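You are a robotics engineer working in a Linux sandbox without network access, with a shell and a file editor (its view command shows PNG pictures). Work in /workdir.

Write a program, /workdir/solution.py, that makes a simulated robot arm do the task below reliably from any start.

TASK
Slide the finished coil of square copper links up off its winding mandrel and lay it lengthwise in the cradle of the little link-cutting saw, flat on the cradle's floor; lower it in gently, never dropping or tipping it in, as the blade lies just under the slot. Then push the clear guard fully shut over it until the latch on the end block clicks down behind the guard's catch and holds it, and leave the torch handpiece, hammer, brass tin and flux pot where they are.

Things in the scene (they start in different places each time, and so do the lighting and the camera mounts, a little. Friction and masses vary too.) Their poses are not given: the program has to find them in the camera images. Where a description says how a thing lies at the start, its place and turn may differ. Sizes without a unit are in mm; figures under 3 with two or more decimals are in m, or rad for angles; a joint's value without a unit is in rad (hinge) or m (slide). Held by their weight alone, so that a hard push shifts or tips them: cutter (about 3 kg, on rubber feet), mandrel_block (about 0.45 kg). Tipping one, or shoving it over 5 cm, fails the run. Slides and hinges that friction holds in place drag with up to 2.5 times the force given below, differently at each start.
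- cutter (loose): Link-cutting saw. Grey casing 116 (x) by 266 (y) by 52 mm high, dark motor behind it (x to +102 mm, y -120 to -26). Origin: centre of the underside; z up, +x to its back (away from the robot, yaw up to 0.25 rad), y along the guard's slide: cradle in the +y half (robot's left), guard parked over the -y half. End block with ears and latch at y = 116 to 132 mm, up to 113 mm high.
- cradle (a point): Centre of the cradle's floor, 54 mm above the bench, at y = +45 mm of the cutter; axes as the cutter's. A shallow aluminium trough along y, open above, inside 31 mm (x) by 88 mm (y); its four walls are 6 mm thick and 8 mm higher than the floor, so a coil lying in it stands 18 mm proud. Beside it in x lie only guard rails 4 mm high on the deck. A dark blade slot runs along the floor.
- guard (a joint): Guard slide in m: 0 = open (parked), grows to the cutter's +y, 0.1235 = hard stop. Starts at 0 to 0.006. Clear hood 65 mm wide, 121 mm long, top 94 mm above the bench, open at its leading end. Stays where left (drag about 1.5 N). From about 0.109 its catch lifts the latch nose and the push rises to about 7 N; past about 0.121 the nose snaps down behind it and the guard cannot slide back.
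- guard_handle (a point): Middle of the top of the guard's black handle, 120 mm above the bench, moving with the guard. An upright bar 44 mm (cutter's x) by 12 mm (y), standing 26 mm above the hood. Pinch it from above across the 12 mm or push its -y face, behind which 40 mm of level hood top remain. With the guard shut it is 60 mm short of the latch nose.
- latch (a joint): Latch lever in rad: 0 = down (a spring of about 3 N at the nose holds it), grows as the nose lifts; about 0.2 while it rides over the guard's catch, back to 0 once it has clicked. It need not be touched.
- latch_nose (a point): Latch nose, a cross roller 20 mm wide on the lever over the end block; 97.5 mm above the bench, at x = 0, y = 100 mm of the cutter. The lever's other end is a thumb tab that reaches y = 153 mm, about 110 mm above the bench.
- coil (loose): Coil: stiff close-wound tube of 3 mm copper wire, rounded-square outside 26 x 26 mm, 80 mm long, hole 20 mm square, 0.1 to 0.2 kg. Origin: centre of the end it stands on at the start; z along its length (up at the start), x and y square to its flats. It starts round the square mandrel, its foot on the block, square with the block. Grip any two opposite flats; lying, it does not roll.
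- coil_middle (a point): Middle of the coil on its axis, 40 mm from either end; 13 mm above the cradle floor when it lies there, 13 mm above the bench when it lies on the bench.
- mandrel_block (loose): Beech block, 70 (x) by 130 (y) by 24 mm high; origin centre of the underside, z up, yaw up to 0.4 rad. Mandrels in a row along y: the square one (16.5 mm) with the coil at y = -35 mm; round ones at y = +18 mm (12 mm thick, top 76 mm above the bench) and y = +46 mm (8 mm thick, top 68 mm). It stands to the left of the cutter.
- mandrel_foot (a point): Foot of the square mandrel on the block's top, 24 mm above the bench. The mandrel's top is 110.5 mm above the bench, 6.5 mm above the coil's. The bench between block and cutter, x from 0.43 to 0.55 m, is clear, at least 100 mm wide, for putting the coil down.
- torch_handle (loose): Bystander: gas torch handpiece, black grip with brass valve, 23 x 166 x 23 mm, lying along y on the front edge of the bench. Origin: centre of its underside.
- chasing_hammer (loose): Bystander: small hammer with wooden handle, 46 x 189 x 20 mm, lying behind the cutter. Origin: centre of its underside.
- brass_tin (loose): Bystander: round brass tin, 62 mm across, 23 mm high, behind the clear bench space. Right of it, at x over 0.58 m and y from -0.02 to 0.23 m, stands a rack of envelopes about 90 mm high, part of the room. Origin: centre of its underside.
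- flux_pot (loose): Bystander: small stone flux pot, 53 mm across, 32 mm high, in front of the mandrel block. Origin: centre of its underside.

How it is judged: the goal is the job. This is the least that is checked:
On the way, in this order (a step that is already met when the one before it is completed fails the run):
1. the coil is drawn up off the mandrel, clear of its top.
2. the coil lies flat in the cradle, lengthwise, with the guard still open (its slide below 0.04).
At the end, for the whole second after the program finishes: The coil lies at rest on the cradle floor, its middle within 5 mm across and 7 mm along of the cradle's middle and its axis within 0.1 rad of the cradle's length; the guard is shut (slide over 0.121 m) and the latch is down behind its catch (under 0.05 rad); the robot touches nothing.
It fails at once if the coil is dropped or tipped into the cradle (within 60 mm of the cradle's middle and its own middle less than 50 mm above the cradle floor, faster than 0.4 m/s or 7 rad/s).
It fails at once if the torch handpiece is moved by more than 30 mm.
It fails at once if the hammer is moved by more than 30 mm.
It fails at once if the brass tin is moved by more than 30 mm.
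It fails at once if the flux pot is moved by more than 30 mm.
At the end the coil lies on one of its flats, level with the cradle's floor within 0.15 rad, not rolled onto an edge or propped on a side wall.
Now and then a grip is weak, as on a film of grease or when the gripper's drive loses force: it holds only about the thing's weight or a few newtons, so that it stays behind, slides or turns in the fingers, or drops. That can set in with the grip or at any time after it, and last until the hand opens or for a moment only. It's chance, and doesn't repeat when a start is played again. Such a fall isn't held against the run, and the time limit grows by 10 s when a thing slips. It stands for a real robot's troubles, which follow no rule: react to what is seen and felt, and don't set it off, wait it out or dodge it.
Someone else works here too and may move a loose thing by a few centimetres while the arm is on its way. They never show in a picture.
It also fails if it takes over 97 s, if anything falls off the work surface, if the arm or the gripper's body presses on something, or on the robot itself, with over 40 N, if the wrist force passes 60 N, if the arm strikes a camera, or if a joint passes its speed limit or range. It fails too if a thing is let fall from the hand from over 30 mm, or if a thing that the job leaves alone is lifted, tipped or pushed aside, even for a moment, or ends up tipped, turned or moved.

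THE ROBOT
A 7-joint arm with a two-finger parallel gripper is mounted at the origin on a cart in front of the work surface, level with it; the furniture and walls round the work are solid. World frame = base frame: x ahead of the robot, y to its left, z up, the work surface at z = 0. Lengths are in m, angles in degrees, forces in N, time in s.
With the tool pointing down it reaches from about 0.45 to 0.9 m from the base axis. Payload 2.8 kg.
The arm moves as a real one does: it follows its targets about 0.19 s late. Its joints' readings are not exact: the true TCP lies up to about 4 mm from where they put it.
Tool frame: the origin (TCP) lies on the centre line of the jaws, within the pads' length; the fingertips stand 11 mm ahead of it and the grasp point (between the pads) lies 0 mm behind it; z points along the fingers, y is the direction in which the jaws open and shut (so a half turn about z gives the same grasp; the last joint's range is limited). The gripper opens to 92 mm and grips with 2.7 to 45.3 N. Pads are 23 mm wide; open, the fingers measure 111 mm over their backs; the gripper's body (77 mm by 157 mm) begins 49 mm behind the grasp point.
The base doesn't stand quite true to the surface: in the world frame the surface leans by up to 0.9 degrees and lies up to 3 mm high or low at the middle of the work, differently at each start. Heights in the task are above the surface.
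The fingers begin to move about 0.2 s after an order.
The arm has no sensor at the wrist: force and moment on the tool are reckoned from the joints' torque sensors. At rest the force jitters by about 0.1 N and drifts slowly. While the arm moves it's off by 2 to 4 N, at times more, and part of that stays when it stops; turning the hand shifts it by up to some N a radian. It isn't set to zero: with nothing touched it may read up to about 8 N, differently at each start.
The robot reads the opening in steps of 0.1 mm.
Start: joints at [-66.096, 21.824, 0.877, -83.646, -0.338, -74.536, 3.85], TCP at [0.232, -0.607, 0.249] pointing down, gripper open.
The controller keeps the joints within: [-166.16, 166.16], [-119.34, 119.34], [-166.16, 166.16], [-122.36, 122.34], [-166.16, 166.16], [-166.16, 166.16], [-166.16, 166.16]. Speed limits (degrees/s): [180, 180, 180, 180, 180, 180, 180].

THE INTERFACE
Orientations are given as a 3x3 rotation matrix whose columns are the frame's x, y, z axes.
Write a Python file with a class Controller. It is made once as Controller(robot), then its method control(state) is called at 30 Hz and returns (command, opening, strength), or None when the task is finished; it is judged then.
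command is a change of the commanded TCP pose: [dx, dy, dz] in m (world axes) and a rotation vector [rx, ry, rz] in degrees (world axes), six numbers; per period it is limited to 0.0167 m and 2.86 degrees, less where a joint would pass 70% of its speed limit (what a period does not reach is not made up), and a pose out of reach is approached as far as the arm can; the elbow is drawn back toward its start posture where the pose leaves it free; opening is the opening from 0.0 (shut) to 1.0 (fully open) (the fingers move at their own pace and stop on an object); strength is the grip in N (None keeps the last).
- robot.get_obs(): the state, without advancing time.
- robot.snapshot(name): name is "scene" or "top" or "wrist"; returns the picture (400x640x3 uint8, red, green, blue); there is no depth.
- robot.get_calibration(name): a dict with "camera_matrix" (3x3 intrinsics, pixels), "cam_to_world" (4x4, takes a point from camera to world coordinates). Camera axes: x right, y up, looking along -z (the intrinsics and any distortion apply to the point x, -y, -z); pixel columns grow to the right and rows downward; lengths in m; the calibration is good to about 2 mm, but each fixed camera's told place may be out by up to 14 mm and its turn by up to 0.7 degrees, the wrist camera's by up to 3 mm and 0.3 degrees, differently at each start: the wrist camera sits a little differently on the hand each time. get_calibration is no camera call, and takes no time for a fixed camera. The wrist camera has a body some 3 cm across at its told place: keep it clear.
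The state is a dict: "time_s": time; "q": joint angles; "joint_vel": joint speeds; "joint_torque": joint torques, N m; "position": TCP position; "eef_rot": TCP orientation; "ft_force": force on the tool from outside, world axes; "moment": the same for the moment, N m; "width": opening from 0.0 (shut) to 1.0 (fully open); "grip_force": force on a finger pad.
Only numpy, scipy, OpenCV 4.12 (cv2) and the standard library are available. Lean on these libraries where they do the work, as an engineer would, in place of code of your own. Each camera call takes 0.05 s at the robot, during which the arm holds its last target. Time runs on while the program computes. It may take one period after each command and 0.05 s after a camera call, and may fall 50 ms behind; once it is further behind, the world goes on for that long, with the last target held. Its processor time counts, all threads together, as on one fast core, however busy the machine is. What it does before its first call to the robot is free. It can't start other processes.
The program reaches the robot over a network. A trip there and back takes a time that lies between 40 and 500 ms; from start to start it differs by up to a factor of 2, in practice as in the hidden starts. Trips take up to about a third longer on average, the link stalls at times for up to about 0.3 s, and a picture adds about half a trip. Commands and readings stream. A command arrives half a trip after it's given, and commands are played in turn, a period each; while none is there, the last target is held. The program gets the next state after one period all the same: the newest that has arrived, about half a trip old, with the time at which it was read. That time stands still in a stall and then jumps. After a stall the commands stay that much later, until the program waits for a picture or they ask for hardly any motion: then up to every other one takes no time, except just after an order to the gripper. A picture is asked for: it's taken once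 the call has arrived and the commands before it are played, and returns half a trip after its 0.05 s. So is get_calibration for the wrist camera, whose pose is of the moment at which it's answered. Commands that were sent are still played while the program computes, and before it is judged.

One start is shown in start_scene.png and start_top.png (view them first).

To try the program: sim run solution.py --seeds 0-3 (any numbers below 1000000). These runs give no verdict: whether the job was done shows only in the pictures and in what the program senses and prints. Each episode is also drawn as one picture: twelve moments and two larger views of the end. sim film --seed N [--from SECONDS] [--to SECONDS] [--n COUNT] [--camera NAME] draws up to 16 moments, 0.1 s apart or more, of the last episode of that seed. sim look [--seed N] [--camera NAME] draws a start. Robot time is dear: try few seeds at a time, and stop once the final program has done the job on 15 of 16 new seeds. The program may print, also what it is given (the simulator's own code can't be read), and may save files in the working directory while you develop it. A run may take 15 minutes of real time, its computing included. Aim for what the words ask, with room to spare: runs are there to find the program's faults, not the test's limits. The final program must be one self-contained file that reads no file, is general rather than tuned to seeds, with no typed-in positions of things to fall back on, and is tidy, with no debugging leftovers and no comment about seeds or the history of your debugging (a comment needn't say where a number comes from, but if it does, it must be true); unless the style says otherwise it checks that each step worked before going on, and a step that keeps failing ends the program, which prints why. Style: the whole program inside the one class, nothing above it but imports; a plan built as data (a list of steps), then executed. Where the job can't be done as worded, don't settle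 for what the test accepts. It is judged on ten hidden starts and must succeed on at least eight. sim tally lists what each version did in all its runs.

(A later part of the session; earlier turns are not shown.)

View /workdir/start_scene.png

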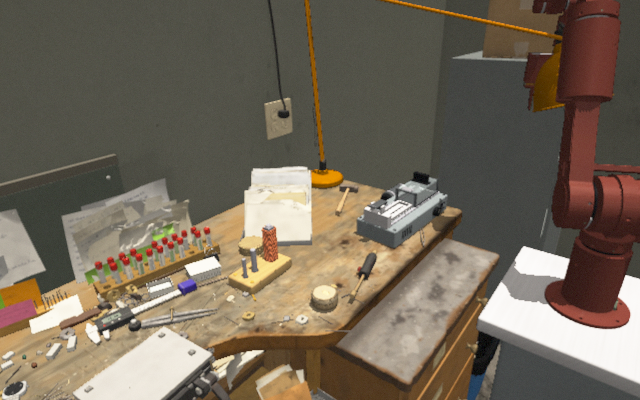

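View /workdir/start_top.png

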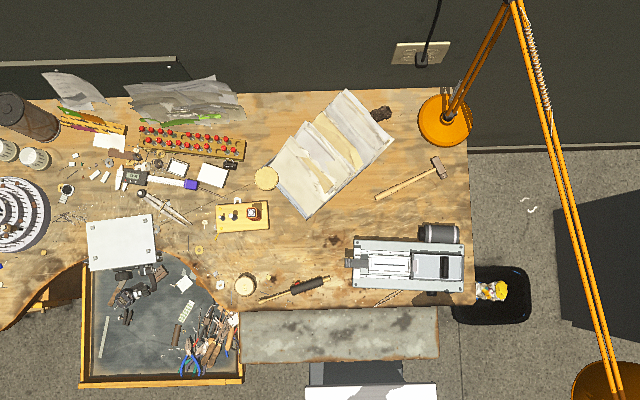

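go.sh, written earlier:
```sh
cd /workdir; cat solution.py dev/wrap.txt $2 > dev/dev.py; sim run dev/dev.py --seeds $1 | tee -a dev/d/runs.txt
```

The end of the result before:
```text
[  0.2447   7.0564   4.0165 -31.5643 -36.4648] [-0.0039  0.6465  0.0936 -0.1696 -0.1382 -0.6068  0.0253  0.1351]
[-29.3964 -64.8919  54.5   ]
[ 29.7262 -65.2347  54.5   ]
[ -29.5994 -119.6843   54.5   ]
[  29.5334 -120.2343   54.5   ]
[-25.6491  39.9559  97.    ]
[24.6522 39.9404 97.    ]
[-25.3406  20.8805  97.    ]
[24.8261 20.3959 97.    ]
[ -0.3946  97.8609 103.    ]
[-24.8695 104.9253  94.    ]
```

```bash
cd /workdir; python3 - <<'E'
from dev.ed import *
rep("HANDLE_BACK = -0.085","HANDLE_BACK, FLANGE_FRONT, HOOD_TOP = -0.0875, -0.0735, 0.094   # with the guard parked")
rep("BUMP_FORCE, TOUCH_FORCE, STOP_FORCE = 22.0, 4.5, 14.0","BUMP_FORCE, TOUCH_FORCE, STOP_FORCE = 22.0, 3.0, 11.0")
rep("(0.045, 0.0998), (0.0545,)","(-0.120, -0.065, 0.045, 0.100), (0.0545,)")
between("    def push_guard(","    # ------------------------------------------------------------------ handling",'''    def push_guard(self):
        """Pushes the back of the guard's handle with the shut fingers up to the hard stop. The
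        latch takes about as much force as slides the whole saw, so over the last stretch the
        fingers also bear down on the hood, which makes the saw's feet grip."""
        lean, hover, latch_begins = -0.2, 0.118, 0.102
        tips = self.apply(self.hand_pose((0, 0, 0), 0.0, lean), np.array([(0.0115, 0, 0.011), (-0.0115, 0, 0.011)]))
        ahead, on_hood = tips[0, 0], self.HOOD_TOP - tips[1, 2]

        def pushing(slide, height):
            return self.saw @ self.hand_pose((0.0, self.HANDLE_BACK + slide - ahead, height), np.pi / 2, lean)

        def reached():
            place = np.linalg.solve(self.saw, self.hand()[:, 3])
            return place[1] + ahead - self.HANDLE_BACK, place[2]

        def at_stop(force):
            past = reached()[0] - self.GUARD_TRAVEL
            return past > 0.002 or (past > -0.004 and -force @ self.saw[:3, 1] > self.STOP_FORCE)

        yield from self.rise(0.16)
        self.opening, self.strength = 0.0, self.FIRM_GRIP
        behind = self.slide - 0.012
        yield from self.go([pushing(behind, 0.16), pushing(behind, 0.14)])
        yield from self.go([pushing(behind, hover)], speed=0.06, limit=8.0)
        rest = self.state["ft_force"].copy()
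        start = max(latch_begins, self.slide - 0.002)
        yield from self.go([pushing(start, hover)], speed=0.07, limit=self.STOP_FORCE)
        yield from self.move([pushing(start, on_hood - 0.008)], 0.014, self.TOUCH_FORCE + 2)
        self.pushes += 1
        height = reached()[1] - 0.003 - 0.002 * self.pushes
        yield from self.go([pushing(start, height)], speed=0.02, limit=np.inf, passes=1)
        rest[2] = self.state["ft_force"][2]
        yield from self.move([pushing(self.GUARD_TRAVEL + 0.016, height)], 0.012, self.BUMP_FORCE, rest, at_stop)
        slide = reached()[0]
        yield from self.travel([pushing(slide, on_hood + 0.002), pushing(slide - 0.012, hover)], speed=0.06, limit=np.inf)
        yield from self.rise(0.16)

    def check_latch(self):
        """The sprung nose drops as soon as the catch has passed, so the guard's place tells."""
        yield from self.rise(0.16)
        yield from self.go([self.saw_lookout()])
        view = self.wrist_view()
        self.slide = self.measure_slide(view, self.locate_saw(view, 0.05))
        if self.slide < self.LATCHED:
            raise self.Failure(f"the guard has slid only {self.slide * 1000:.0f} mm")

''')
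rep("    GUARD_TRAVEL = 0.1235","    GUARD_TRAVEL, LATCHED = 0.1235, 0.121")
rep("        self.off_mandrel = False\n","        self.off_mandrel = False\n        self.slide, self.pushes = 0.0, 0\n")
rep('self.push_guard, always, None)','self.push_guard, always, "check the latch")')
rep("self.saw = self.fit_saw(self.wrist_view(), self.saw, 0.06)","self.locate_saw(self.wrist_view(), 0.06)")
rep("self.saw = self.fit_saw(view, self.saw, 0.04)","self.locate_saw(view, 0.04)")
rep("self.saw = self.fit_saw(view, self.saw, 0.05)","self.locate_saw(view, 0.05)")
rep("    def fit_saw(",'''    def locate_saw(self, view, search):
        """Notes the saw's pose, levelled about the cradle, and returns it as it was seen."""
        seen = self.fit_saw(view, self.saw, search)
        self.saw = self.pose(self.apply(seen, self.CRADLE), np.arctan2(seen[1, 0], seen[0, 0])) @ self.pose(-self.CRADLE)
        return seen

    def measure_slide(self, view, saw):
        """The guard's slide, from the front edge of its handle's black flange."""
        pitch, first = 0.00025, self.FLANGE_FRONT - 0.02
        plane = saw @ self.pose((0, 0, self.HOOD_TOP + 0.001))
        shade = self.rectify(view, view.image.mean(axis=2), plane, np.array([-0.018, first]), (144, 680), pitch).mean(axis=1)
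        darkest = uniform_filter1d(shade, 60).argmin()
        ahead = shade[darkest:darkest + 120]
        if ahead[0] > 0.5 * ahead.max():
            raise self.Failure("the guard's handle is not seen")
        hood = np.median(ahead[ahead > 2 * ahead[0]])
        return first + (darkest + np.argmax(ahead > (ahead[0] + hood) / 2)) * pitch - self.FLANGE_FRONT

    def fit_saw(''')
rep("(0.02, 0.02, 0.005, 0, 0, 0.1)","(0.02, 0.02, 0.005, 0.015, 0.015, 0.1)")
between("    def touch_down(","    def look_with_coil",'''    def touch_down(self, hand, margin):
        """Lowers the coil until it is felt to land, then eases off. Returns how far above `hand`
        it landed."""
        gap = self.target[2] - hand[2, 3] - margin
        if gap > 0:
            yield from self.move([self.shifted(hand, z=margin)], 0.07 if gap > 0.02 else 0.02, 2 * self.TOUCH_FORCE + 1)
        rest = self.state["ft_force"]
        for depth, force in ((0.0045, self.TOUCH_FORCE), (0.008, self.TOUCH_FORCE + 2)):
            landed = yield from self.move([self.shifted(hand, z=-depth)], 0.008, force, rest)
            yield from self.settle()
            short = self.state["position"][2] - hand[2, 3]
            if short < 0.0035 and (landed or self.state["ft_force"][2] - rest[2] > self.TOUCH_FORCE - 1):
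                break
        yield from self.travel([self.at_height(self.to_pose(self.target), self.state["position"][2] + 0.0005)], 0.02, np.inf)
        return short

''')
rep("def move(self, poses, speed, limit, rest=None):","def move(self, poses, speed, limit, rest=None, until=None):")
rep('''Stops and returns True if the force on
        the hand changes by more than `limit`."""''','''Stops and returns True if the force on
        the hand changes from `rest` by more than `limit`, or once `until(change)` holds."""''')
rep("if self.feel(force - rest, steps[-1, :3], limit):","if self.feel(force - rest, steps[-1, :3], limit) or (until is not None and until(force - rest)):")
rep("def go(self, poses, speed=0.25, limit=BUMP_FORCE):","def go(self, poses, speed=0.25, limit=BUMP_FORCE, passes=2):")
rep("        for _ in range(2):\n            yield from self.travel(poses, speed, limit)\n            yield from self.settle()\n            if np.linalg.norm(self.target[:3] - self.state[\"position\"]) < 0.004:\n                return\n            self.target, poses = self.to_angles(self.hand()), poses[-1:]\n",
'''        yield from self.travel(poses, speed, limit)
        yield from self.settle()
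        if np.linalg.norm(self.target[:3] - self.state["position"]) > 0.006:
            self.target = self.to_angles(self.hand())
            yield from self.travel(poses[-1:], speed, limit)
            yield from self.settle()
''')
rep(", passes=2):","):")
rep("        yield from self.go([pushing(start, height)], speed=0.02, limit=np.inf, passes=1)\n","        yield from self.travel([pushing(start, height)], speed=0.02, limit=np.inf)\n        yield from self.settle()\n")
rep("        yield from self.go([pushing(start, hover)], speed=0.07, limit=self.STOP_FORCE)\n","        yield from self.travel([pushing(start, hover)], speed=0.07, limit=self.STOP_FORCE)\n        yield from self.settle()\n")
rep("0.0095 - 0.009 * lean","0.0103 - 0.008 * lean")
save()
E
sed -i "s/if 'seat' in st.name or 'lower' in st.name: x+=/if 'latch' in st.name: x+=' slide %.1f'%(s.slide*1e3)\n                if 'seat' in st.name or 'lower' in st.name: x+=/" dev/wrap.txt
sed -i 's/13.4+85/13.4+87.5/g; s/\[:330\]/[:420]/; s/\*125/*100/; s/saw=V\[-1\]\[.saw.\]/saw=[v for v in V if "latch" in v["step"]][0]["saw"]/' dev/plot.py
python3 - <<'E'
from dev.v import *
from dev.t1x import six
for k in('56915898','719314fa','ad7b33ab','17cf46bc'):
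    L,V=load(k)
    for i,d in enumerate(V):
        if any(w in d['step'] for w in('saw','lower','seat','latch')):
            c,v=mk(d);s=c.locate_saw(v,.05);print(k,i,d['step'][:10],six(s)[3:],six(c.saw)[:3],round(c.measure_slide(v,s)*1e3,1) if d['step'] in('find the saw','check the latch') else '')
E
bash dev/go.sh 11; python3 -m dev.plot push 56915898
```

View /tmp/b.png

```text
56915898 1 find the s [-8.6 -0.2 -2.3] [ 434.5 -105.4   -6.6] 2.2
56915898 9 carry the  [-8.6 -0.  -0.3] [ 433.7 -106.8   -8.2] 
56915898 10 lower the  [-8.5  0.  -0.2] [ 433.6 -106.    -8.5] 
56915898 11 check the  [-8.6 -0.  -0.2] [ 434.2 -105.7   -8.3] 
56915898 12 check the  [-10.5  -0.4  -2.5] [435.9 -97.3  -7.4] 113.5
719314fa 1 find the s [13.  -0.3 -0. ] [482.6 -43.9  -0.8] 3.2
719314fa 9 carry the  [12.7 -0.1  0. ] [481.9 -44.7  -2.1] 
719314fa 10 lower the  [13.  -1.5  1.1] [482.3 -44.1  -2.9] 
719314fa 11 check the  [12.9 -0.2  0.1] [482.2 -44.3  -1.7] 
ad7b33ab 1 find the s [11.2 -0.4 -0. ] [ 461.8 -138.4   -1.5] 2.7
ad7b33ab 9 carry the  [10.9 -0.2  0. ] [ 461.8 -138.8   -1.2] 
ad7b33ab 10 lower the  [11.3 -0.3 -0.1] [ 462.8 -138.6   -1. ] 
ad7b33ab 11 check the  [11.1 -0.2 -0. ] [ 462.3 -138.3   -1. ] 
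17cf46bc 1 find the s [-12.   -0.1  -0.2] [ 459.1 -112.4   -4.9] 4.2
17cf46bc 10 carry the  [-12.7  -0.1  -0.1] [ 474.1 -121.    -3.2] 
17cf46bc 11 lower the  [-12.5   0.1  -0.3] [ 474.9 -120.8   -4.5] 
17cf46bc 12 check the  [-14.8  -0.3   0.9] [ 479.2 -119.8   -6. ] 
seed 11: ran (71.67 s, 1.02 s of it while the program computed)
  peaks (forces smoothed over 0.04 s; joint_speed as a share of its limit): {'wrist_N': 35.17, 'joint_speed': 0.47}
  printed:
    key 56915898
    0.5 calibrate the wrist camera 
    0.5 survey the bench 
    4.7 cross over the lamp 
    6.5 find the saw  saw 434.6 -105.3 -6.4 -8.6 0.0 0.0
    9.9 find the coil  coil 542.5 286.0 52.8 74.6 90.0 0.0
    16.6 grip the standing coil  coil 541.0 288.3 58.9 74.6 90.0 0.0 tcp/coil -20.0 0.0 7.5 0.0 -25.8 0.0 w 26.0
    19.3 draw the coil up  tcp/coil -19.9 0.0 6.5 0.0 -25.8 0.0 w 26.0
       touch -0.4
    27.6 lay the coil on the bench  coil 455.0 219.3 7.6 90.0 0.0 0.0
    32.7 grip the lying coil  coil 456.2 220.1 8.1 89.3 0.0 0.0 tcp/coil -0.0 0.0 11.9 0.0 -11.5 0.0 w 25.8
    36.5 carry the coil to the saw  saw 433.9 -106.3 -8.2 -8.5 0.0 0.0 tcp/coil 2.7 0.0 11.3 0.0 -11.5 0.0 w 25.8
       touch 2.4
    41.2 lower the coil into the cradle  coil/saw 0.1 45.5 69.5 90.0 0.0 0.0
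    43.6 check the coil's seat  saw 434.3 -105.7 -8.2 -8.5 0.0 0.0 coil/saw 0.7 47.2 69.4 89.8 0.0 0.0
    54.8 push the guard shut  saw 434.3 -105.7 -8.2 -8.5 0.0 0.0
    56.6 s: could not check the latch: the saw's screws and slot do not fit
    68.7 push the guard shut  saw 434.3 -105.7 -8.2 -8.5 0.0 0.0
    70.2 check the latch  saw 443.0 -82.0 -6.5 -16.0 0.0 0.0 slide 124.5
    70.2 s: the coil is in the cradle and the guard is latched.
seed 11 drawn, picture: /workdir/pics/film_22_11.png
1 run
```

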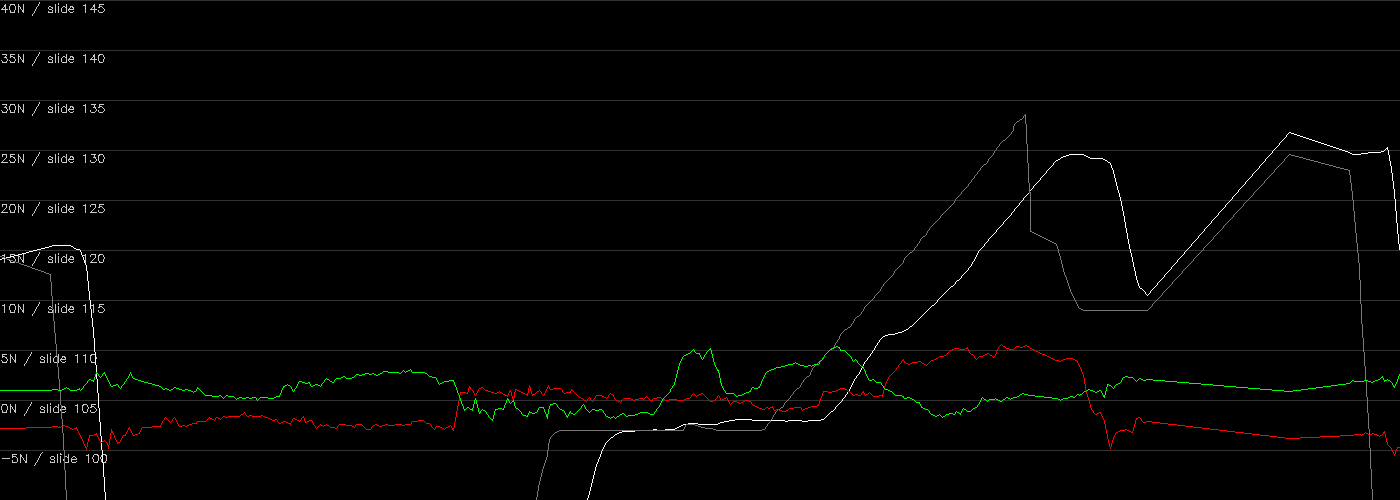

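```bash
cd /workdir; python3 -m dev.f 56915898 48.5 54.5 3; echo;python3 -m dev.f 56915898 61 68.5 4; python3 - <<'E'
from dev.v import *
L,V=load('56915898')
cv2.imwrite('/tmp/a.png',np.hstack([cv2.resize(v['img'][:360,180:480,::-1],None,fx=3,fy=3,interpolation=cv2.INTER_CUBIC) for v in V[-2:]]))
E
sim film --seed 11 --from 48 --to 55 --n 8 --camera scene
```

View /tmp/a.png

```text
48.50 push the gua [ 432.1 -120.5  109.8] [ 426.1 -155.7  109.5] [-0.2  0.3 -4.3] 0 0.4 1.7
48.59 push the gua [ 433.1 -113.6  109.8] [ 427.2 -149.2  109.5] [ 0.1  0.5 -4. ] 0 0.4 1.7
48.70 push the gua [ 433.9 -108.3  109.8] [ 428.3 -141.5  109.5] [ 0.4  0.4 -3.5] 0 0.4 1.7
48.77 push the gua [ 434.4 -105.3  109.8] [ 429.1 -136.3  109.5] [-0.7  0.  -3.2] 0 0.4 1.7
48.91 push the gua [ 434.5 -104.6  109.8] [ 430.6 -127.   109.5] [-0.8  0.4 -3.9] 0 0.4 1.7
48.98 push the gua [ 434.5 -104.6  109.8] [ 431.4 -121.8  109.5] [-0.6 -0.1 -4.1] 0 0.4 1.7
49.10 push the gua [ 434.5 -104.6  109.8] [ 432.6 -114.3  109.6] [-0.6  1.  -3.1] 0 0.4 1.7
49.19 push the gua [ 434.5 -104.6  109.8] [ 433.4 -109.6  109.6] [-0.9  1.2 -3.6] 0 0.4 1.6
49.29 push the gua [ 434.5 -104.6  109.8] [ 433.8 -106.5  109.7] [-1.2  0.8 -3.8] 0 0.4 1.6
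49.40 push the gua [ 434.5 -104.6  109.8] [ 434.1 -105.1  109.7] [-1.4  0.7 -4.3] 0 0.4 1.6
49.50 push the gua [ 434.5 -104.6  109.7] [ 434.1 -104.7  109.6] [-1.2  1.  -4.1] 0 0.4 1.6
49.60 push the gua [ 434.5 -104.6  108.4] [ 434.2 -104.6  109.7] [-1.4  1.2 -4.3] 0 0.4 1.6
49.68 push the gua [ 434.5 -104.6  107. ] [ 434.2 -104.6  109.7] [-1.7  1.1 -4. ] 0 0.4 1.6
49.78 push the gua [ 434.5 -104.6  105.6] [ 434.2 -104.6  109.6] [-2.   1.4 -4.1] 0 0.4 1.6
49.89 push the gua [ 434.5 -104.6  104.2] [ 434.2 -104.6  109.6] [-2.4  1.2 -2.7] 0 0.4 1.6
49.98 push the gua [ 434.5 -104.6  102.8] [ 434.2 -104.5  109.5] [-2.4  1.2 -1.7] 0 0.4 1.6
50.10 push the gua [ 434.5 -104.6  101.4] [ 434.4 -104.   109. ] [-2.1  1.3  1.6] 0 0.4 1.6
50.20 push the gua [ 434.6 -104.1  107.9] [ 435.1 -104.   107.4] [-1.9  0.6  2.3] 0 0.4 1.6
50.29 push the gua [ 434.6 -104.3  105.9] [ 436.  -104.2  105.6] [-1.8  0.5  1.4] 0 0.4 1.5
50.41 push the gua [ 434.5 -104.5  103.9] [ 436.1 -104.2  104.1] [-0.4  1.1  0.9] 0 0.4 1.6
50.48 push the gua [ 434.5 -104.6  103.1] [ 435.8 -104.   104.3] [ 2.1  0.7 -1.3] 0 0.4 1.6
50.60 push the gua [ 434.5 -104.6  103.1] [ 435.2 -103.7  104.6] [ 3.   0.6 -2.1] 0 0.4 1.6
50.70 push the gua [ 434.5 -104.6  103.1] [ 435.2 -103.6  104.6] [ 3.   0.7 -2.2] 0 0.4 1.5
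50.79 push the gua [ 434.5 -104.6  103.1] [ 435.1 -103.7  104.6] [ 2.1  1.1 -1.5] 0 0.4 1.2
50.91 push the gua [ 434.5 -104.5  103.1] [ 435.1 -103.7  104.5] [ 1.6  1.7 -0.2] 0 0.4 1.1
50.99 push the gua [ 434.6 -103.4  103.1] [ 435.  -103.7  104.2] [0.9 1.5 0.4] 0 0.4 1.0
51.10 push the gua [ 434.8 -102.3  103.1] [ 434.6 -103.7  103.7] [0.4 2.  0.7] 0 0.4 1.0
51.19 push the gua [ 435.  -101.1  103.1] [ 434.5 -103.6  103.3] [0.1 1.8 0.8] 0 0.4 1.0
51.29 push the gua [435.2 -99.9 103.1] [ 434.4 -103.7  103.1] [0.2 2.  0.8] 0 0.4 1.0
51.38 push the gua [435.4 -98.7 103.1] [ 434.3 -103.6  102.9] [0.3 1.6 0.6] 0 0.4 1.1
51.50 push the gua [435.5 -97.5 103.1] [ 434.4 -103.4  102.9] [-0.5  0.1  1.5] 0 0.4 1.6
51.61 push the gua [435.7 -96.3 103.1] [ 434.5 -102.5  102.7] [-1.1  0.3  2.5] 0 0.4 1.6
51.67 push the gua [435.9 -95.1 103.1] [ 434.6 -101.8  102.5] [-1.2 -0.   2.2] 0 0.4 1.6
51.80 push the gua [436.1 -93.9 103.1] [434.8 -99.8 102.3] [-0.5  0.5  1.1] 0 0.4 1.6
51.90 push the gua [436.2 -92.8 103.1] [435.1 -98.1 102.3] [-0.7  0.2  0.5] 0 0.4 1.6
52.00 push the gua [436.4 -91.6 103.1] [435.3 -96.7 102.3] [-0.2  0.6 -0.7] 0 0.4 1.6
52.09 push the gua [436.6 -90.4 103.1] [435.5 -95.4 102.3] [ 0.2  0.6 -1.3] 0 0.4 1.6
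52.20 push the gua [436.8 -89.2 103.1] [435.5 -95.  102.4] [ 0.9 -1.9 -2.1] 0 0.4 2.7
52.30 push the gua [436.9 -88.  103.1] [435.6 -94.8 102.4] [ 1.  -3.3 -2.4] 0 0.4 3.2
52.40 push the gua [437.1 -86.8 103.1] [435.7 -94.1 102.4] [ 1.3 -3.  -2.7] 0 0.4 3.3
52.48 push the gua [437.3 -85.6 103.1] [435.8 -93.3 102.4] [ 1.3 -3.1 -3.4] 0 0.4 3.5
52.58 push the gua [437.5 -84.5 103.1] [435.9 -92.3 102.3] [ 1.6 -3.3 -4.2] 0 0.4 3.6
52.69 push the gua [437.7 -83.3 103.1] [436.  -91.2 102.3] [ 1.5 -3.7 -4.4] 0 0.4 3.7
52.81 push the gua [437.8 -82.1 103.1] [436.2 -90.1 102.3] [ 1.5 -4.5 -4.1] 0 0.4 3.9
52.90 push the gua [438.  -80.9 103.1] [436.4 -89.2 102.3] [ 1.7 -4.4 -3.6] 0 0.4 3.9
53.00 push the gua [438.2 -79.7 103.1] [436.5 -87.9 102.3] [ 1.3 -3.7 -3.6] 0 0.4 3.6
53.09 push the gua [438.4 -78.5 103.1] [436.6 -86.4 102.2] [ 0.9 -3.6 -2.5] 0 0.4 3.5
53.20 push the gua [438.5 -77.3 103.1] [436.7 -85.1 102.2] [ 1.6 -3.5 -2.6] 0 0.4 3.6
53.28 push the gua [438.7 -76.1 103.1] [436.8 -84.2 102.2] [ 1.  -4.8 -2.8] 0 0.4 3.6
53.40 push the gua [438.9 -75.  103.1] [437.  -82.8 102.2] [ 0.3 -4.2 -2.5] 0 0.4 3.6
53.49 push the gua [439.1 -73.8 103.1] [437.1 -81.8 102.2] [-0.5 -4.3 -2.1] 0 0.4 3.6
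53.58 push the gua [437.3 -81.  102.1] [437.2 -80.8 102.2] [-0.4 -4.2 -2.2] 0 0.4 3.6
53.58 push the gua [437.4 -82.1 102.5] [437.2 -80.8 102.2] [-0.4 -4.2 -2.2] 0 0.4 3.6
53.58 push the gua [437.2 -84.9 104.2] [437.2 -80.8 102.2] [-0.4 -4.2 -2.2] 0 0.4 3.6
53.90 push the gua [436.8 -88.8 106.8] [437.6 -77.4 102.1] [-0.5 -3.  -2.5] 0 0.4 3.6
54.01 push the gua [436.4 -91.6 108.9] [437.6 -77.2 102.1] [-0.6 -3.1 -2.5] 0 0.4 3.7
54.10 push the gua [436.2 -92.7 109.8] [437.6 -77.2 102.1] [-0.3 -1.5 -1.9] 0 0.4 2.6
54.18 push the gua [436.2 -92.8 111.6] [437.5 -77.6 102.1] [ 0.2  1.9 -1.7] 0 0.4 1.0
54.31 push the gua [436.2 -92.8 118.7] [437.1 -77.6 102.2] [ 0.7  3.  -2.5] 0 0.4 0.9
54.40 push the gua [436.2 -92.8 131.2] [436.2 -78.7 103.3] [ 0.   4.8 -1.5] 0 0.4 0.0
54.50 push the gua [436.2 -92.8 145.9] [436.4 -83.  105.3] [-0.3  4.1 -0.4] 0 0.4 0.0

61.02 push the gua [ 429.  -141.2  109.8] [ 424.8 -169.1  109.8] [ 1.  3. -1.] 0 0.4 0.0
61.15 push the gua [ 430.4 -132.   109.8] [ 426.1 -160.5  109.8] [-0.1  4.1 -0.1] 0 0.4 0.0
61.30 push the gua [ 431.7 -122.8  109.8] [ 427.6 -150.1  109.8] [-0.5  3.7 -0.5] 0 0.4 0.0
61.41 push the gua [ 433.1 -113.6  109.8] [ 428.8 -142.7  109.8] [ 0.   3.8 -0.8] 0 0.4 0.0
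61.56 push the gua [ 434.1 -107.   109.8] [ 430.3 -132.3  109.7] [-0.6  3.6 -1.2] 0 0.4 0.0
61.66 push the gua [ 434.5 -104.6  109.8] [ 431.3 -125.3  109.7] [-0.2  3.7 -0.2] 0 0.4 0.0
61.83 push the gua [ 434.5 -104.6  109.8] [ 433.  -114.3  109.8] [-0.5  4.6 -0.3] 0 0.4 0.0
61.96 push the gua [ 434.5 -104.6  109.8] [ 434.1 -107.2  109.7] [-0.5  2.9 -0.1] 0 0.4 0.0
62.09 push the gua [ 434.5 -104.6  109.8] [ 434.6 -103.8  109.8] [-1.   3.9 -0.2] 0 0.4 0.0
62.23 push the gua [ 434.5 -104.6  108.9] [ 434.5 -103.6  109.7] [-0.8  3.9 -0.3] 0 0.4 0.0
62.36 push the gua [ 434.5 -104.6  107. ] [ 434.5 -103.8  109.7] [-0.7  4.3 -0.3] 0 0.4 0.0
62.48 push the gua [ 434.5 -104.6  105.2] [ 434.4 -104.2  109.7] [-0.6  4.3 -0.5] 0 0.4 0.0
62.62 push the gua [ 434.5 -104.6  103.3] [ 434.3 -105.1  109.3] [-0.4  4.4 -1. ] 0 0.4 0.0
62.75 push the gua [ 434.5 -104.6  101.4] [ 434.4 -105.   108.1] [ 0.6  4.5 -1.3] 0 0.4 0.0
62.88 push the gua [ 434.5 -104.6   99.6] [ 434.4 -104.8  105.9] [ 0.7  4.2 -1.7] 0 0.4 0.0
63.02 push the gua [ 434.5 -104.6   97.7] [ 434.3 -104.5  103.7] [ 0.5  3.6 -1.3] 0 0.4 0.0
63.17 push the gua [ 434.5 -104.6   95.8] [ 434.4 -104.2  101.4] [-0.2  3.7 -1.7] 0 0.4 0.0
63.28 push the gua [ 434.5 -104.6   94. ] [ 434.4 -104.    99.7] [ 0.1  4.  -1.4] 0 0.4 0.0
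63.42 push the gua [ 434.5 -104.6   92.1] [ 434.5 -104.    98.9] [-0.7  3.8  5.8] 0 0.4 3.5
63.56 push the gua [ 434.4 -104.1   97.4] [ 434.5 -104.    98.5] [-2.8  4.5 13.8] 0 0.4 7.5
63.60 push the gua [ 434.4 -104.3   94.8] [ 434.5 -104.2   98.3] [-3.8  5.5 15.7] 0 0.4 8.4
63.83 push the gua [ 434.5 -104.6   92.2] [ 434.5 -104.1   98.4] [-3.3  4.5 14.7] 0 0.4 7.8
63.95 push the gua [ 434.5 -104.6   91.6] [ 434.4 -104.1   98.6] [-0.8  2.9 10. ] 0 0.4 5.6
64.09 push the gua [ 434.5 -104.6   91.6] [ 434.4 -104.1   98.6] [-0.8  2.9 10.3] 0 0.4 5.7
64.22 push the gua [ 434.5 -104.6   91.6] [ 434.5 -104.1   98.2] [-4.5  4.4 19.2] 0 0.4 9.9
64.36 push the gua [ 434.6 -103.8   91.6] [ 434.7 -104.2   97.9] [-8.   4.9 28.1] 0 0.4 14.3
64.50 push the gua [ 434.8 -102.3   91.6] [ 434.7 -104.2   97.8] [-9.3  5.3 30.5] 0 0.4 15.6
64.61 push the gua [ 435.1 -100.7   91.6] [ 434.7 -104.2   97.8] [-9.9  5.2 30.9] 0 0.4 15.8
64.75 push the gua [435.3 -99.1  91.6] [ 434.8 -104.2   97.8] [-10.4   5.   32. ] 0 0.4 16.3
64.89 push the gua [435.5 -97.5  91.6] [ 434.8 -104.2   97.8] [-10.8   4.6  31.5] 0 0.4 16.3
65.03 push the gua [435.8 -95.9  91.6] [ 434.8 -104.    97.8] [-11.2   1.4  31.8] 0 0.4 16.6
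65.17 push the gua [436.  -94.3  91.6] [ 434.9 -103.9   97.8] [-11.8  -0.3  31.9] 0 0.4 16.8
65.29 push the gua [436.2 -92.8  91.6] [ 435.  -103.5   97.8] [-11.5  -1.4  31.7] 0 0.4 16.7
65.42 push the gua [436.5 -91.2  91.6] [ 435.2 -102.4   97.8] [-10.   -0.6  31.7] 0 0.4 16.5
65.57 push the gua [436.7 -89.6  91.6] [435.8 -98.9  97.7] [-10.    3.3  32.4] 0 0.4 15.8
65.67 push the gua [436.9 -88.   91.6] [436.1 -97.3  97.7] [-10.3   0.5  32.5] 0 0.4 16.5
65.82 push the gua [437.2 -86.4  91.6] [436.2 -97.2  97.7] [-11.2  -2.5  32.2] 0 0.4 16.7
65.96 push the gua [437.4 -84.8  91.6] [436.3 -97.   97.7] [-11.2  -3.8  32.3] 0 0.4 16.8
66.08 push the gua [437.7 -83.3  91.6] [436.4 -96.8  97.7] [-11.7  -5.4  32. ] 0 0.4 16.9
66.22 push the gua [437.9 -81.7  91.6] [436.8 -96.3  97.7] [-11.3  -6.4  31.9] 0 0.4 16.9
66.35 push the gua [438.1 -80.1  91.6] [437.3 -95.6  97.7] [-10.7  -6.3  31.8] 0 0.4 16.9
66.49 push the gua [438.4 -78.5  91.6] [437.8 -95.   97.7] [-9.8 -7.5 30.9] 0 0.4 16.5
66.62 push the gua [438.6 -76.9  91.6] [438.5 -94.3  97.8] [-9.1 -8.6 29.1] 0 0.4 15.8
66.74 push the gua [438.8 -75.4  91.6] [438.9 -93.6  97.8] [-8.9 -9.  27.8] 0 0.4 15.3
66.88 push the gua [439.1 -73.8  91.6] [439.6 -92.7  97.8] [ -7.8 -10.   26.3] 0 0.4 14.6
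67.03 push the gua [439.3 -72.2  91.6] [440.6 -90.7  97.8] [-6.  -8.8 24.5] 0 0.4 13.5
67.16 push the gua [439.6 -70.6  91.6] [441.3 -89.5  97.8] [ -6.1 -10.5  24.6] 0 0.4 13.6
67.29 push the gua [439.8 -69.   91.6] [441.8 -88.3  97.8] [ -5.9 -10.   24.4] 0 0.4 13.6
67.41 push the gua [441.8 -87.9  97.9] [442.3 -87.1  97.8] [ -5.8 -10.2  24.3] 0 0.4 13.6
67.56 push the gua [439.7 -87.8  99.6] [443.  -85.5  97.7] [ -6.4 -10.3  24. ] 0 0.4 13.6
67.69 push the gua [437.2 -90.2 103.4] [442.8 -85.3  97.7] [-3.  -3.7 20.6] 0 0.4 11.2
67.80 push the gua [435.9 -95.1 107.5] [442.6 -85.8  98. ] [-0.4  2.4 11.5] 0 0.4 5.8
67.96 push the gua [435.5 -97.9 109.6] [441.  -85.5  98.6] [3.3 3.  1.5] 0 0.4 1.0
68.08 push the gua [435.4 -98.2 111.6] [436.  -86.2 100.1] [ 0.4  4.6 -0.9] 0 0.4 0.0
68.22 push the gua [435.4 -98.2 122.3] [435.3 -91.3 104.6] [ 0.6  4.  -0.1] 0 0.4 0.0
68.36 push the gua [435.4 -98.2 141.5] [435.  -96.  108.3] [ 0.1  4.6 -1.3] 0 0.4 0.0
68.48 push the gua [435.4 -98.2 155.5] [435.  -97.1 113. ] [ 0.1  4.2 -1.7] 0 0.4 0.0
picture: /workdir/pics/part_1_11.png
```

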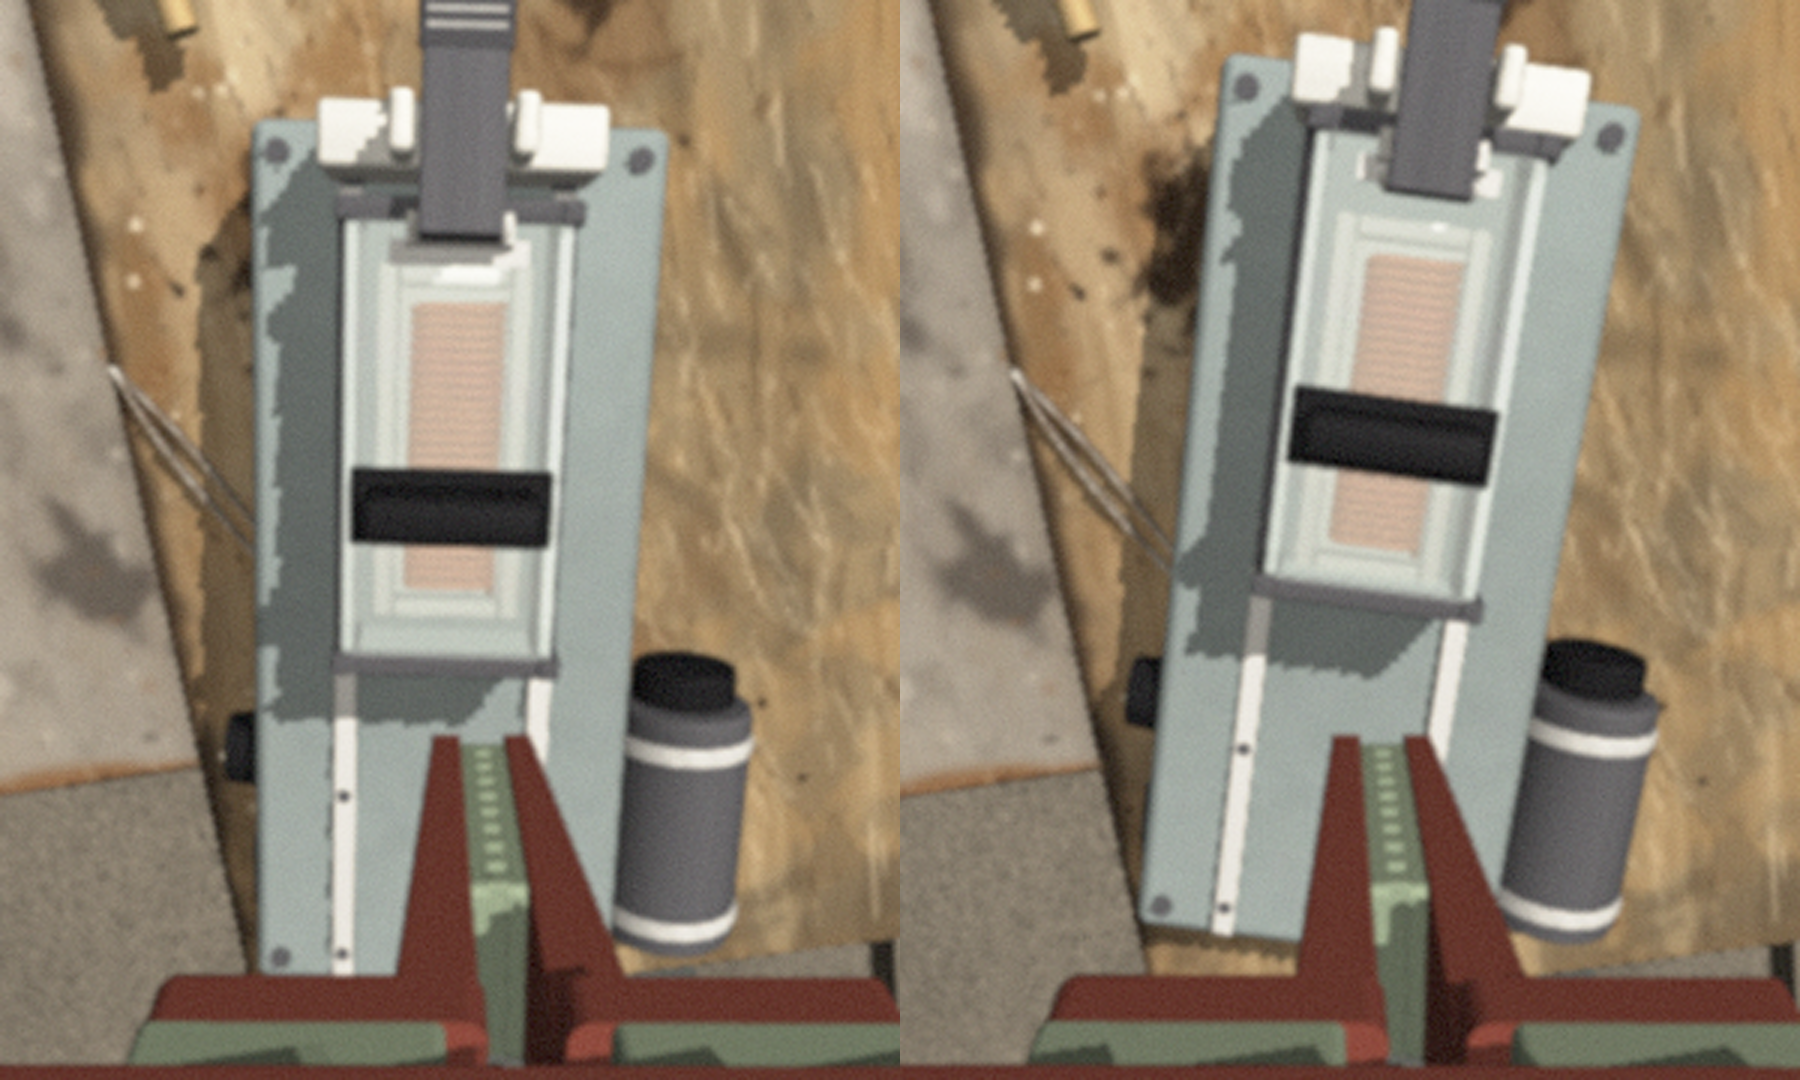

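```bash
cd /workdir; python3 - <<'E'
from dev.ed import *
between("        yield from self.settle()\n        yield from self.move([pushing(start, on_hood - 0.008)]","        slide = reached()[0]\n        yield from self.travel([pushing(slide, on_hood",'''        height = on_hood - 0.002
        for _ in range(5):
            yield from self.travel([pushing(start, height)], speed=0.03, limit=self.BEARING_FORCE + 12)
            yield from self.settle()
            lacking = self.BEARING_FORCE - (self.state["ft_force"][2] - rest[2])
            if lacking < 3.0:
                break
            height -= min(lacking / self.ARM_STIFFNESS, 0.003)
        else:
            raise self.Failure("the hood is not felt under the fingers")
        rest[2] = self.state["ft_force"][2]
        yield from self.move([pushing(self.GUARD_TRAVEL + 0.016, height)], 0.011, self.BUMP_FORCE, rest, at_stop)
''')
rep("        slide = reached()[0]\n","        slide = reached()\n")
rep('''            place = np.linalg.solve(self.saw, self.hand()[:, 3])
            return place[1] + ahead - self.HANDLE_BACK, place[2]''','''            return np.linalg.solve(self.saw, self.hand()[:, 3])[1] + ahead - self.HANDLE_BACK''')
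rep("past = reached()[0] -","past = reached() -")
rep("past > -0.004","past > -0.003")
rep("BUMP_FORCE, TOUCH_FORCE, STOP_FORCE = 22.0, 3.0, 11.0","BUMP_FORCE, TOUCH_FORCE, STOP_FORCE, BEARING_FORCE = 22.0, 3.0, 9.5, 22.0\n    ARM_STIFFNESS = 4500.0")
rep("speed=0.07, limit=self.STOP_FORCE)","speed=0.07, limit=12.0)")
rep("self.slide, self.pushes = 0.0, 0","self.slide, self.guard_pushed = 0.0, False")
rep("        rest = self.state[\"ft_force\"].copy()\n","        rest = self.state[\"ft_force\"].copy()\n        self.guard_pushed = True\n")
rep('''        yield from self.rise(0.16)
        yield from self.go([self.saw_lookout()])
        view =''','''        yield from self.rise(0.16)
        self.opening = self.FULL_OPENING
        yield from self.go([self.saw_lookout()])
        view =''')
rep('''        marks = ((darkness(small, (1.2, 1.2)), self.RAIL_SCREWS, 0.2, 1.0, (17, 17)),
                 (darkness(large, (2.0, 2.0)), self.CORNER_SCREWS, 0.15, 1.0, (21, 21)),
                 (darkness(large[10:11], (1.0, 4.0)), self.SLOT, 0.7, 0.3, (15, 1)))
''','''        uncovered = (self.RAIL_SCREWS[:, 1] < 0) == self.guard_pushed
        marks = [(darkness(small, (1.2, 1.2)), self.RAIL_SCREWS[uncovered], 0.2, 1.0, (17, 17)),
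                 (darkness(large, (2.0, 2.0)), self.CORNER_SCREWS, 0.15, 1.0, (21, 21))]
        if not self.guard_pushed:
            marks.append((darkness(large[10:11], (1.0, 4.0)), self.SLOT, 0.7, 0.3, (15, 1)))
''')
rep("measure, (4, 2))","measure, (5, 3, 2))")
rep("-0.0875, -0.0735, 0.094","-0.0875, -0.073, 0.094")
save()
E
sed -i "s/c.block=None/c.block=None;c.guard_pushed='latch' in d['step']/" dev/v.py
cat > dev/t7.py <<'E'
from dev.v import *
from dev.t1x import six
for k in sys.argv[1:]:
    L,V=load(k)
    for i,d in enumerate(V):
        if any(w in d['step'] for w in('saw','lower','seat','latch')):
            c,v=mk(d);orig=c.refine;n=[]
            def rf(p,s,m,r):
                o=orig(p,s,m,r);n.append((o[1],len(m(o[0],2)[0][1])));return o
            c.refine=rf
            try:s=c.locate_saw(v,.05);print(k,i,d['step'][:10],n,six(s)[3:],six(c.saw)[:3],round(c.measure_slide(v,s)*1e3,1) if d['step'] in('find the saw','check the latch') else '')
            except C.Failure as e:print(k,i,e,n)
E
python3 -m dev.t7 56915898 719314fa ad7b33ab 17cf46bc
```

```text
56915898 1 find the s [(25, 25)] [-8.6 -0.2 -2.3] [ 434.7 -105.3   -6.4] 1.8
56915898 9 carry the  [(12, 12)] [-8.5  0.  -0.3] [ 433.9 -106.3   -8.2] 
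56915898 10 lower the  [(10, 10)] [-8.5  0.  -0.2] [ 433.6 -106.    -8.4] 
56915898 11 check the  [(12, 12)] [-8.5 -0.  -0.2] [ 434.3 -105.7   -8.2] 
56915898 12 the saw's screws and slot do not fit [(5, 6)]
56915898 13 check the  [(10, 10)] [-16.  -0.  -1.] [443.  -82.   -6.5] 124.0
719314fa 1 find the s [(21, 23)] [13.  -0.3 -0. ] [482.6 -43.9  -0.8] 2.7
719314fa 9 carry the  [(11, 11)] [12.7 -0.1  0. ] [481.9 -44.7  -2.1] 
719314fa 10 lower the  [(12, 12)] [13.  -1.4  1. ] [482.3 -44.1  -2.9] 
719314fa 11 check the  [(12, 12)] [12.9 -0.2  0.1] [482.2 -44.3  -1.7] 
ad7b33ab 1 find the s [(24, 25)] [11.2 -0.4 -0. ] [ 461.8 -138.4   -1.5] 2.2
ad7b33ab 9 carry the  [(13, 13)] [10.9 -0.2  0. ] [ 461.8 -138.8   -1.2] 
ad7b33ab 10 lower the  [(12, 12)] [11.3 -0.4 -0.1] [ 462.8 -138.6   -1. ] 
ad7b33ab 11 check the  [(12, 12)] [11.1 -0.2 -0. ] [ 462.3 -138.3   -1.1] 
17cf46bc 1 find the s [(19, 21)] [-12.   -0.2  -0.2] [ 459.1 -112.4   -5. ] 3.7
17cf46bc 10 carry the  [(8, 9)] [-12.7  -0.1  -0.1] [ 474.1 -120.9   -3.1] 
17cf46bc 11 lower the  [(9, 12)] [-12.5   0.1  -0.3] [ 474.9 -120.8   -4.5] 
17cf46bc 12 check the  [(12, 14)] [-14.8  -0.3   0.9] [ 479.2 -119.8   -6.1]
```

```bash
cd /workdir; python3 - <<'E'
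from dev.ed import *
between("    def locate_saw(","    def measure_slide","")
rep("self.locate_saw(self.wrist_view(), 0.06)","self.saw = self.fit_saw(self.wrist_view(), 0.06, tilt=0.012)")
rep("self.locate_saw(view, 0.04)","self.saw = self.fit_saw(view, 0.04)")
rep("        self.slide = self.measure_slide(view, self.locate_saw(view, 0.05))","        self.saw = self.fit_saw(view, 0.05, tilt=0.006)\n        self.slide = self.measure_slide(view)")
rep("self.locate_saw(view, 0.05)","self.saw = self.fit_saw(view, 0.05)")
rep("def measure_slide(self, view, saw):","def measure_slide(self, view):")
rep("plane = saw @ self.pose((0, 0, self.HOOD_TOP","plane = self.saw @ self.pose((0, 0, self.HOOD_TOP")
rep('''    def fit_saw(self, view, guess, search):
        """The saw's pose from its screw heads and blade slot, up to `search` from `guess`."""
''','''    def fit_saw(self, view, search, tilt=0.0):
        """The saw's pose from its screw heads and blade slot, up to `search` from where it was.
        Only a view of the whole saw can tell its `tilt` as well."""
        guess = self.saw
''')
rep("(0.02, 0.02, 0.005, 0.015, 0.015, 0.1)","(0.02, 0.02, 0.005, tilt, tilt / 2, 0.1)")
save()
t=open('dev/t7.py').read()
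t=t.replace("c,v=mk(d);","c,v=mk(d);c.saw=c.saw if i==1 else S;").replace("s=c.locate_saw(v,.05);","s=S=c.saw=c.fit_saw(v,.05,.012 if i==1 else .006*('latch' in d['step']));").replace("measure_slide(v,s)","measure_slide(v)")
open('dev/t7.py','w').write(t)
E
python3 -m dev.t7 56915898 719314fa ad7b33ab 17cf46bc;  bash dev/go.sh 11,2; python3 -m dev.plot push 56915898 17cf46bc
```

View /tmp/b.png

```text
56915898 1 find the s [(25, 25)] [-8.6 -0.  -2.3] [ 434.4 -107.4   -4.6] 1.8
56915898 9 carry the  [(12, 12)] [-8.5 -0.  -2.3] [ 433.6 -108.2   -4.6] 
56915898 10 lower the  [(10, 10)] [-8.4 -0.  -2.3] [ 433.6 -107.7   -4.4] 
56915898 11 check the  [(12, 12)] [-8.5 -0.  -2.3] [ 434.  -107.5   -4.4] 
56915898 12 the saw's screws and slot do not fit [(6, 6)]
56915898 13 check the  [(10, 10)] [-16.   -0.3  -2.2] [442.9 -83.5  -6.1] 122.3
719314fa 1 find the s [(21, 23)] [13. -0. -0.] [482.6 -43.9  -0.6] 2.7
719314fa 9 carry the  [(11, 11)] [12.7 -0.  -0. ] [482.  -44.7  -1.9] 
719314fa 10 lower the  [(11, 12)] [13. -0. -0.] [482.4 -44.1  -2. ] 
719314fa 11 check the  [(12, 12)] [12.9 -0.  -0. ] [482.3 -44.3  -1.5] 
ad7b33ab 1 find the s [(24, 25)] [11.1 -0.  -0.1] [ 461.9 -138.4   -1.3] 2.5
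ad7b33ab 9 carry the  [(13, 13)] [10.9 -0.  -0.1] [ 461.8 -138.8   -1.1] 
ad7b33ab 10 lower the  [(12, 12)] [11.3 -0.  -0.1] [ 462.8 -138.6   -1. ] 
ad7b33ab 11 check the  [(11, 12)] [11.1 -0.  -0.1] [ 462.4 -138.3   -1. ] 
17cf46bc 1 find the s [(19, 19)] [-12.   -0.   -0.2] [ 459.  -112.6   -4.7] 3.7
17cf46bc 10 carry the  [(8, 9)] [-12.9  -0.   -0.2] [ 473.9 -120.9   -2.9] 
17cf46bc 11 lower the  [(10, 12)] [-12.5  -0.   -0.2] [ 474.9 -121.1   -4.5] 
17cf46bc 12 check the  [(11, 14)] [-14.7  -0.   -0.2] [ 479.5 -119.9   -5.3] 
seed 11: ran (59.4 s, 1.02 s of it while the program computed)
  peaks (forces smoothed over 0.04 s; joint_speed as a share of its limit): {'wrist_N': 31.68, 'joint_speed': 0.47}
  printed:
    key 56915898
    0.5 calibrate the wrist camera 
    0.5 survey the bench 
    4.7 cross over the lamp 
    6.5 find the saw  saw 434.4 -107.4 -4.6 -8.6 -0.0 -2.3
    10.1 find the coil  coil 542.4 286.4 52.5 74.8 90.0 0.0
    16.7 grip the standing coil  coil 541.1 288.5 58.9 74.8 90.0 0.0 tcp/coil -20.0 0.0 7.5 0.0 -25.8 0.0 w 26.0
    19.4 draw the coil up  tcp/coil -19.3 0.0 6.5 0.0 -25.8 0.0 w 26.0
       touch -1.1
    27.7 lay the coil on the bench  coil 455.0 219.5 8.0 90.0 0.0 0.0
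    32.6 grip the lying coil  coil 456.1 219.9 8.0 89.4 0.0 0.0 tcp/coil -0.0 0.0 12.7 0.0 -17.2 0.0 w 25.8
    36.4 carry the coil to the saw  saw 433.5 -108.1 -4.5 -8.6 -0.0 -2.3 tcp/coil 1.2 0.0 12.4 0.0 -17.2 0.0 w 25.8
       touch -0.0
    41.5 lower the coil into the cradle  coil/saw 0.7 45.8 67.1 89.6 -0.4 -0.0
    44.0 check the coil's seat  saw 434.2 -107.5 -4.6 -8.5 -0.0 -2.3 coil/saw 0.9 46.5 66.0 89.5 -2.3 0.1
    55.9 push the guard shut  saw 434.2 -107.5 -4.6 -8.5 -0.0 -2.3
    57.9 check the latch  saw 435.9 -106.7 -5.0 -10.1 -0.1 -2.3 slide 123.0
    57.9 s: the coil is in the cradle and the guard is latched.
seed 2: ran (51.86 s, 1.38 s of it while the program computed)
  peaks (forces smoothed over 0.04 s; joint_speed as a share of its limit): {'wrist_N': 15.74, 'joint_speed': 0.5}; upsets: ['cutter was moved 19 mm at 36.6 s']
  printed:
    key 17cf46bc
    0.7 calibrate the wrist camera 
    0.7 survey the bench 
    5.0 cross over the lamp 
    6.4 find the saw  saw 459.5 -112.4 -4.5 -11.9 -0.0 -0.0
    11.0 find the coil  coil 553.2 303.9 58.2 72.0 90.0 0.0
    17.4 grip the standing coil  coil 552.0 305.4 63.5 72.0 90.0 0.0 tcp/coil -20.0 0.0 7.5 0.0 -25.8 0.0 w 26.1
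    20.2 draw the coil up  tcp/coil -19.6 0.0 5.6 0.0 -25.8 0.0 w 26.1
       touch 0.2
    28.6 lay the coil on the bench  coil 455.0 186.9 11.2 90.0 0.0 0.0
    34.2 grip the lying coil  coil 456.1 185.0 11.6 89.6 0.0 0.0 tcp/coil 0.0 0.0 10.3 0.0 0.0 0.0 w 26.0
    38.0 carry the coil to the saw  saw 474.8 -121.6 -2.8 -12.6 -0.0 -0.0 tcp/coil -0.1 0.0 9.4 0.0 0.0 0.0 w 26.0
       touch -1.3
    43.8 lower the coil into the cradle  coil/saw 1.6 45.0 65.7 89.9 -0.4 -0.4
    46.4 s: could not check the coil's seat: it does not lie flat in the cradle
    48.1 find the coil  coil 486.6 -77.6 53.4 76.8 6.3 0.1
    48.1 s: could not grip the lying coil: there is no room for the fingers
    49.2 find the coil  coil 486.2 -77.4 52.8 76.9 6.3 0.1
    49.2 s: could not grip the lying coil: there is no room for the fingers
    50.4 find the coil  coil 486.2 -77.3 53.4 76.9 6.3 0.1
    50.4 s: could not grip the lying coil: there is no room for the fingers
    Stopped: 'grip the lying coil' failed 3 times.
seed 2 drawn, picture: /workdir/pics/film_24_2.png
seed 11 drawn, picture: /workdir/pics/film_24_11.png
2 run
Traceback (most recent call last):
  File "/workdir/dev/plot.py", line 5, in <module>
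    L,V=load(k);S=[l for l in L if sys.argv[1] in l[0]][:420];saw=[v for v in V if "latch" in v["step"]][0]["saw"];R=saw[:3,:3]
                                                                  ~~~~~~~~~~~~~~~~~~~~~~~~~~~~~~~~~~~~~~^^^
IndexError: list index out of range
```

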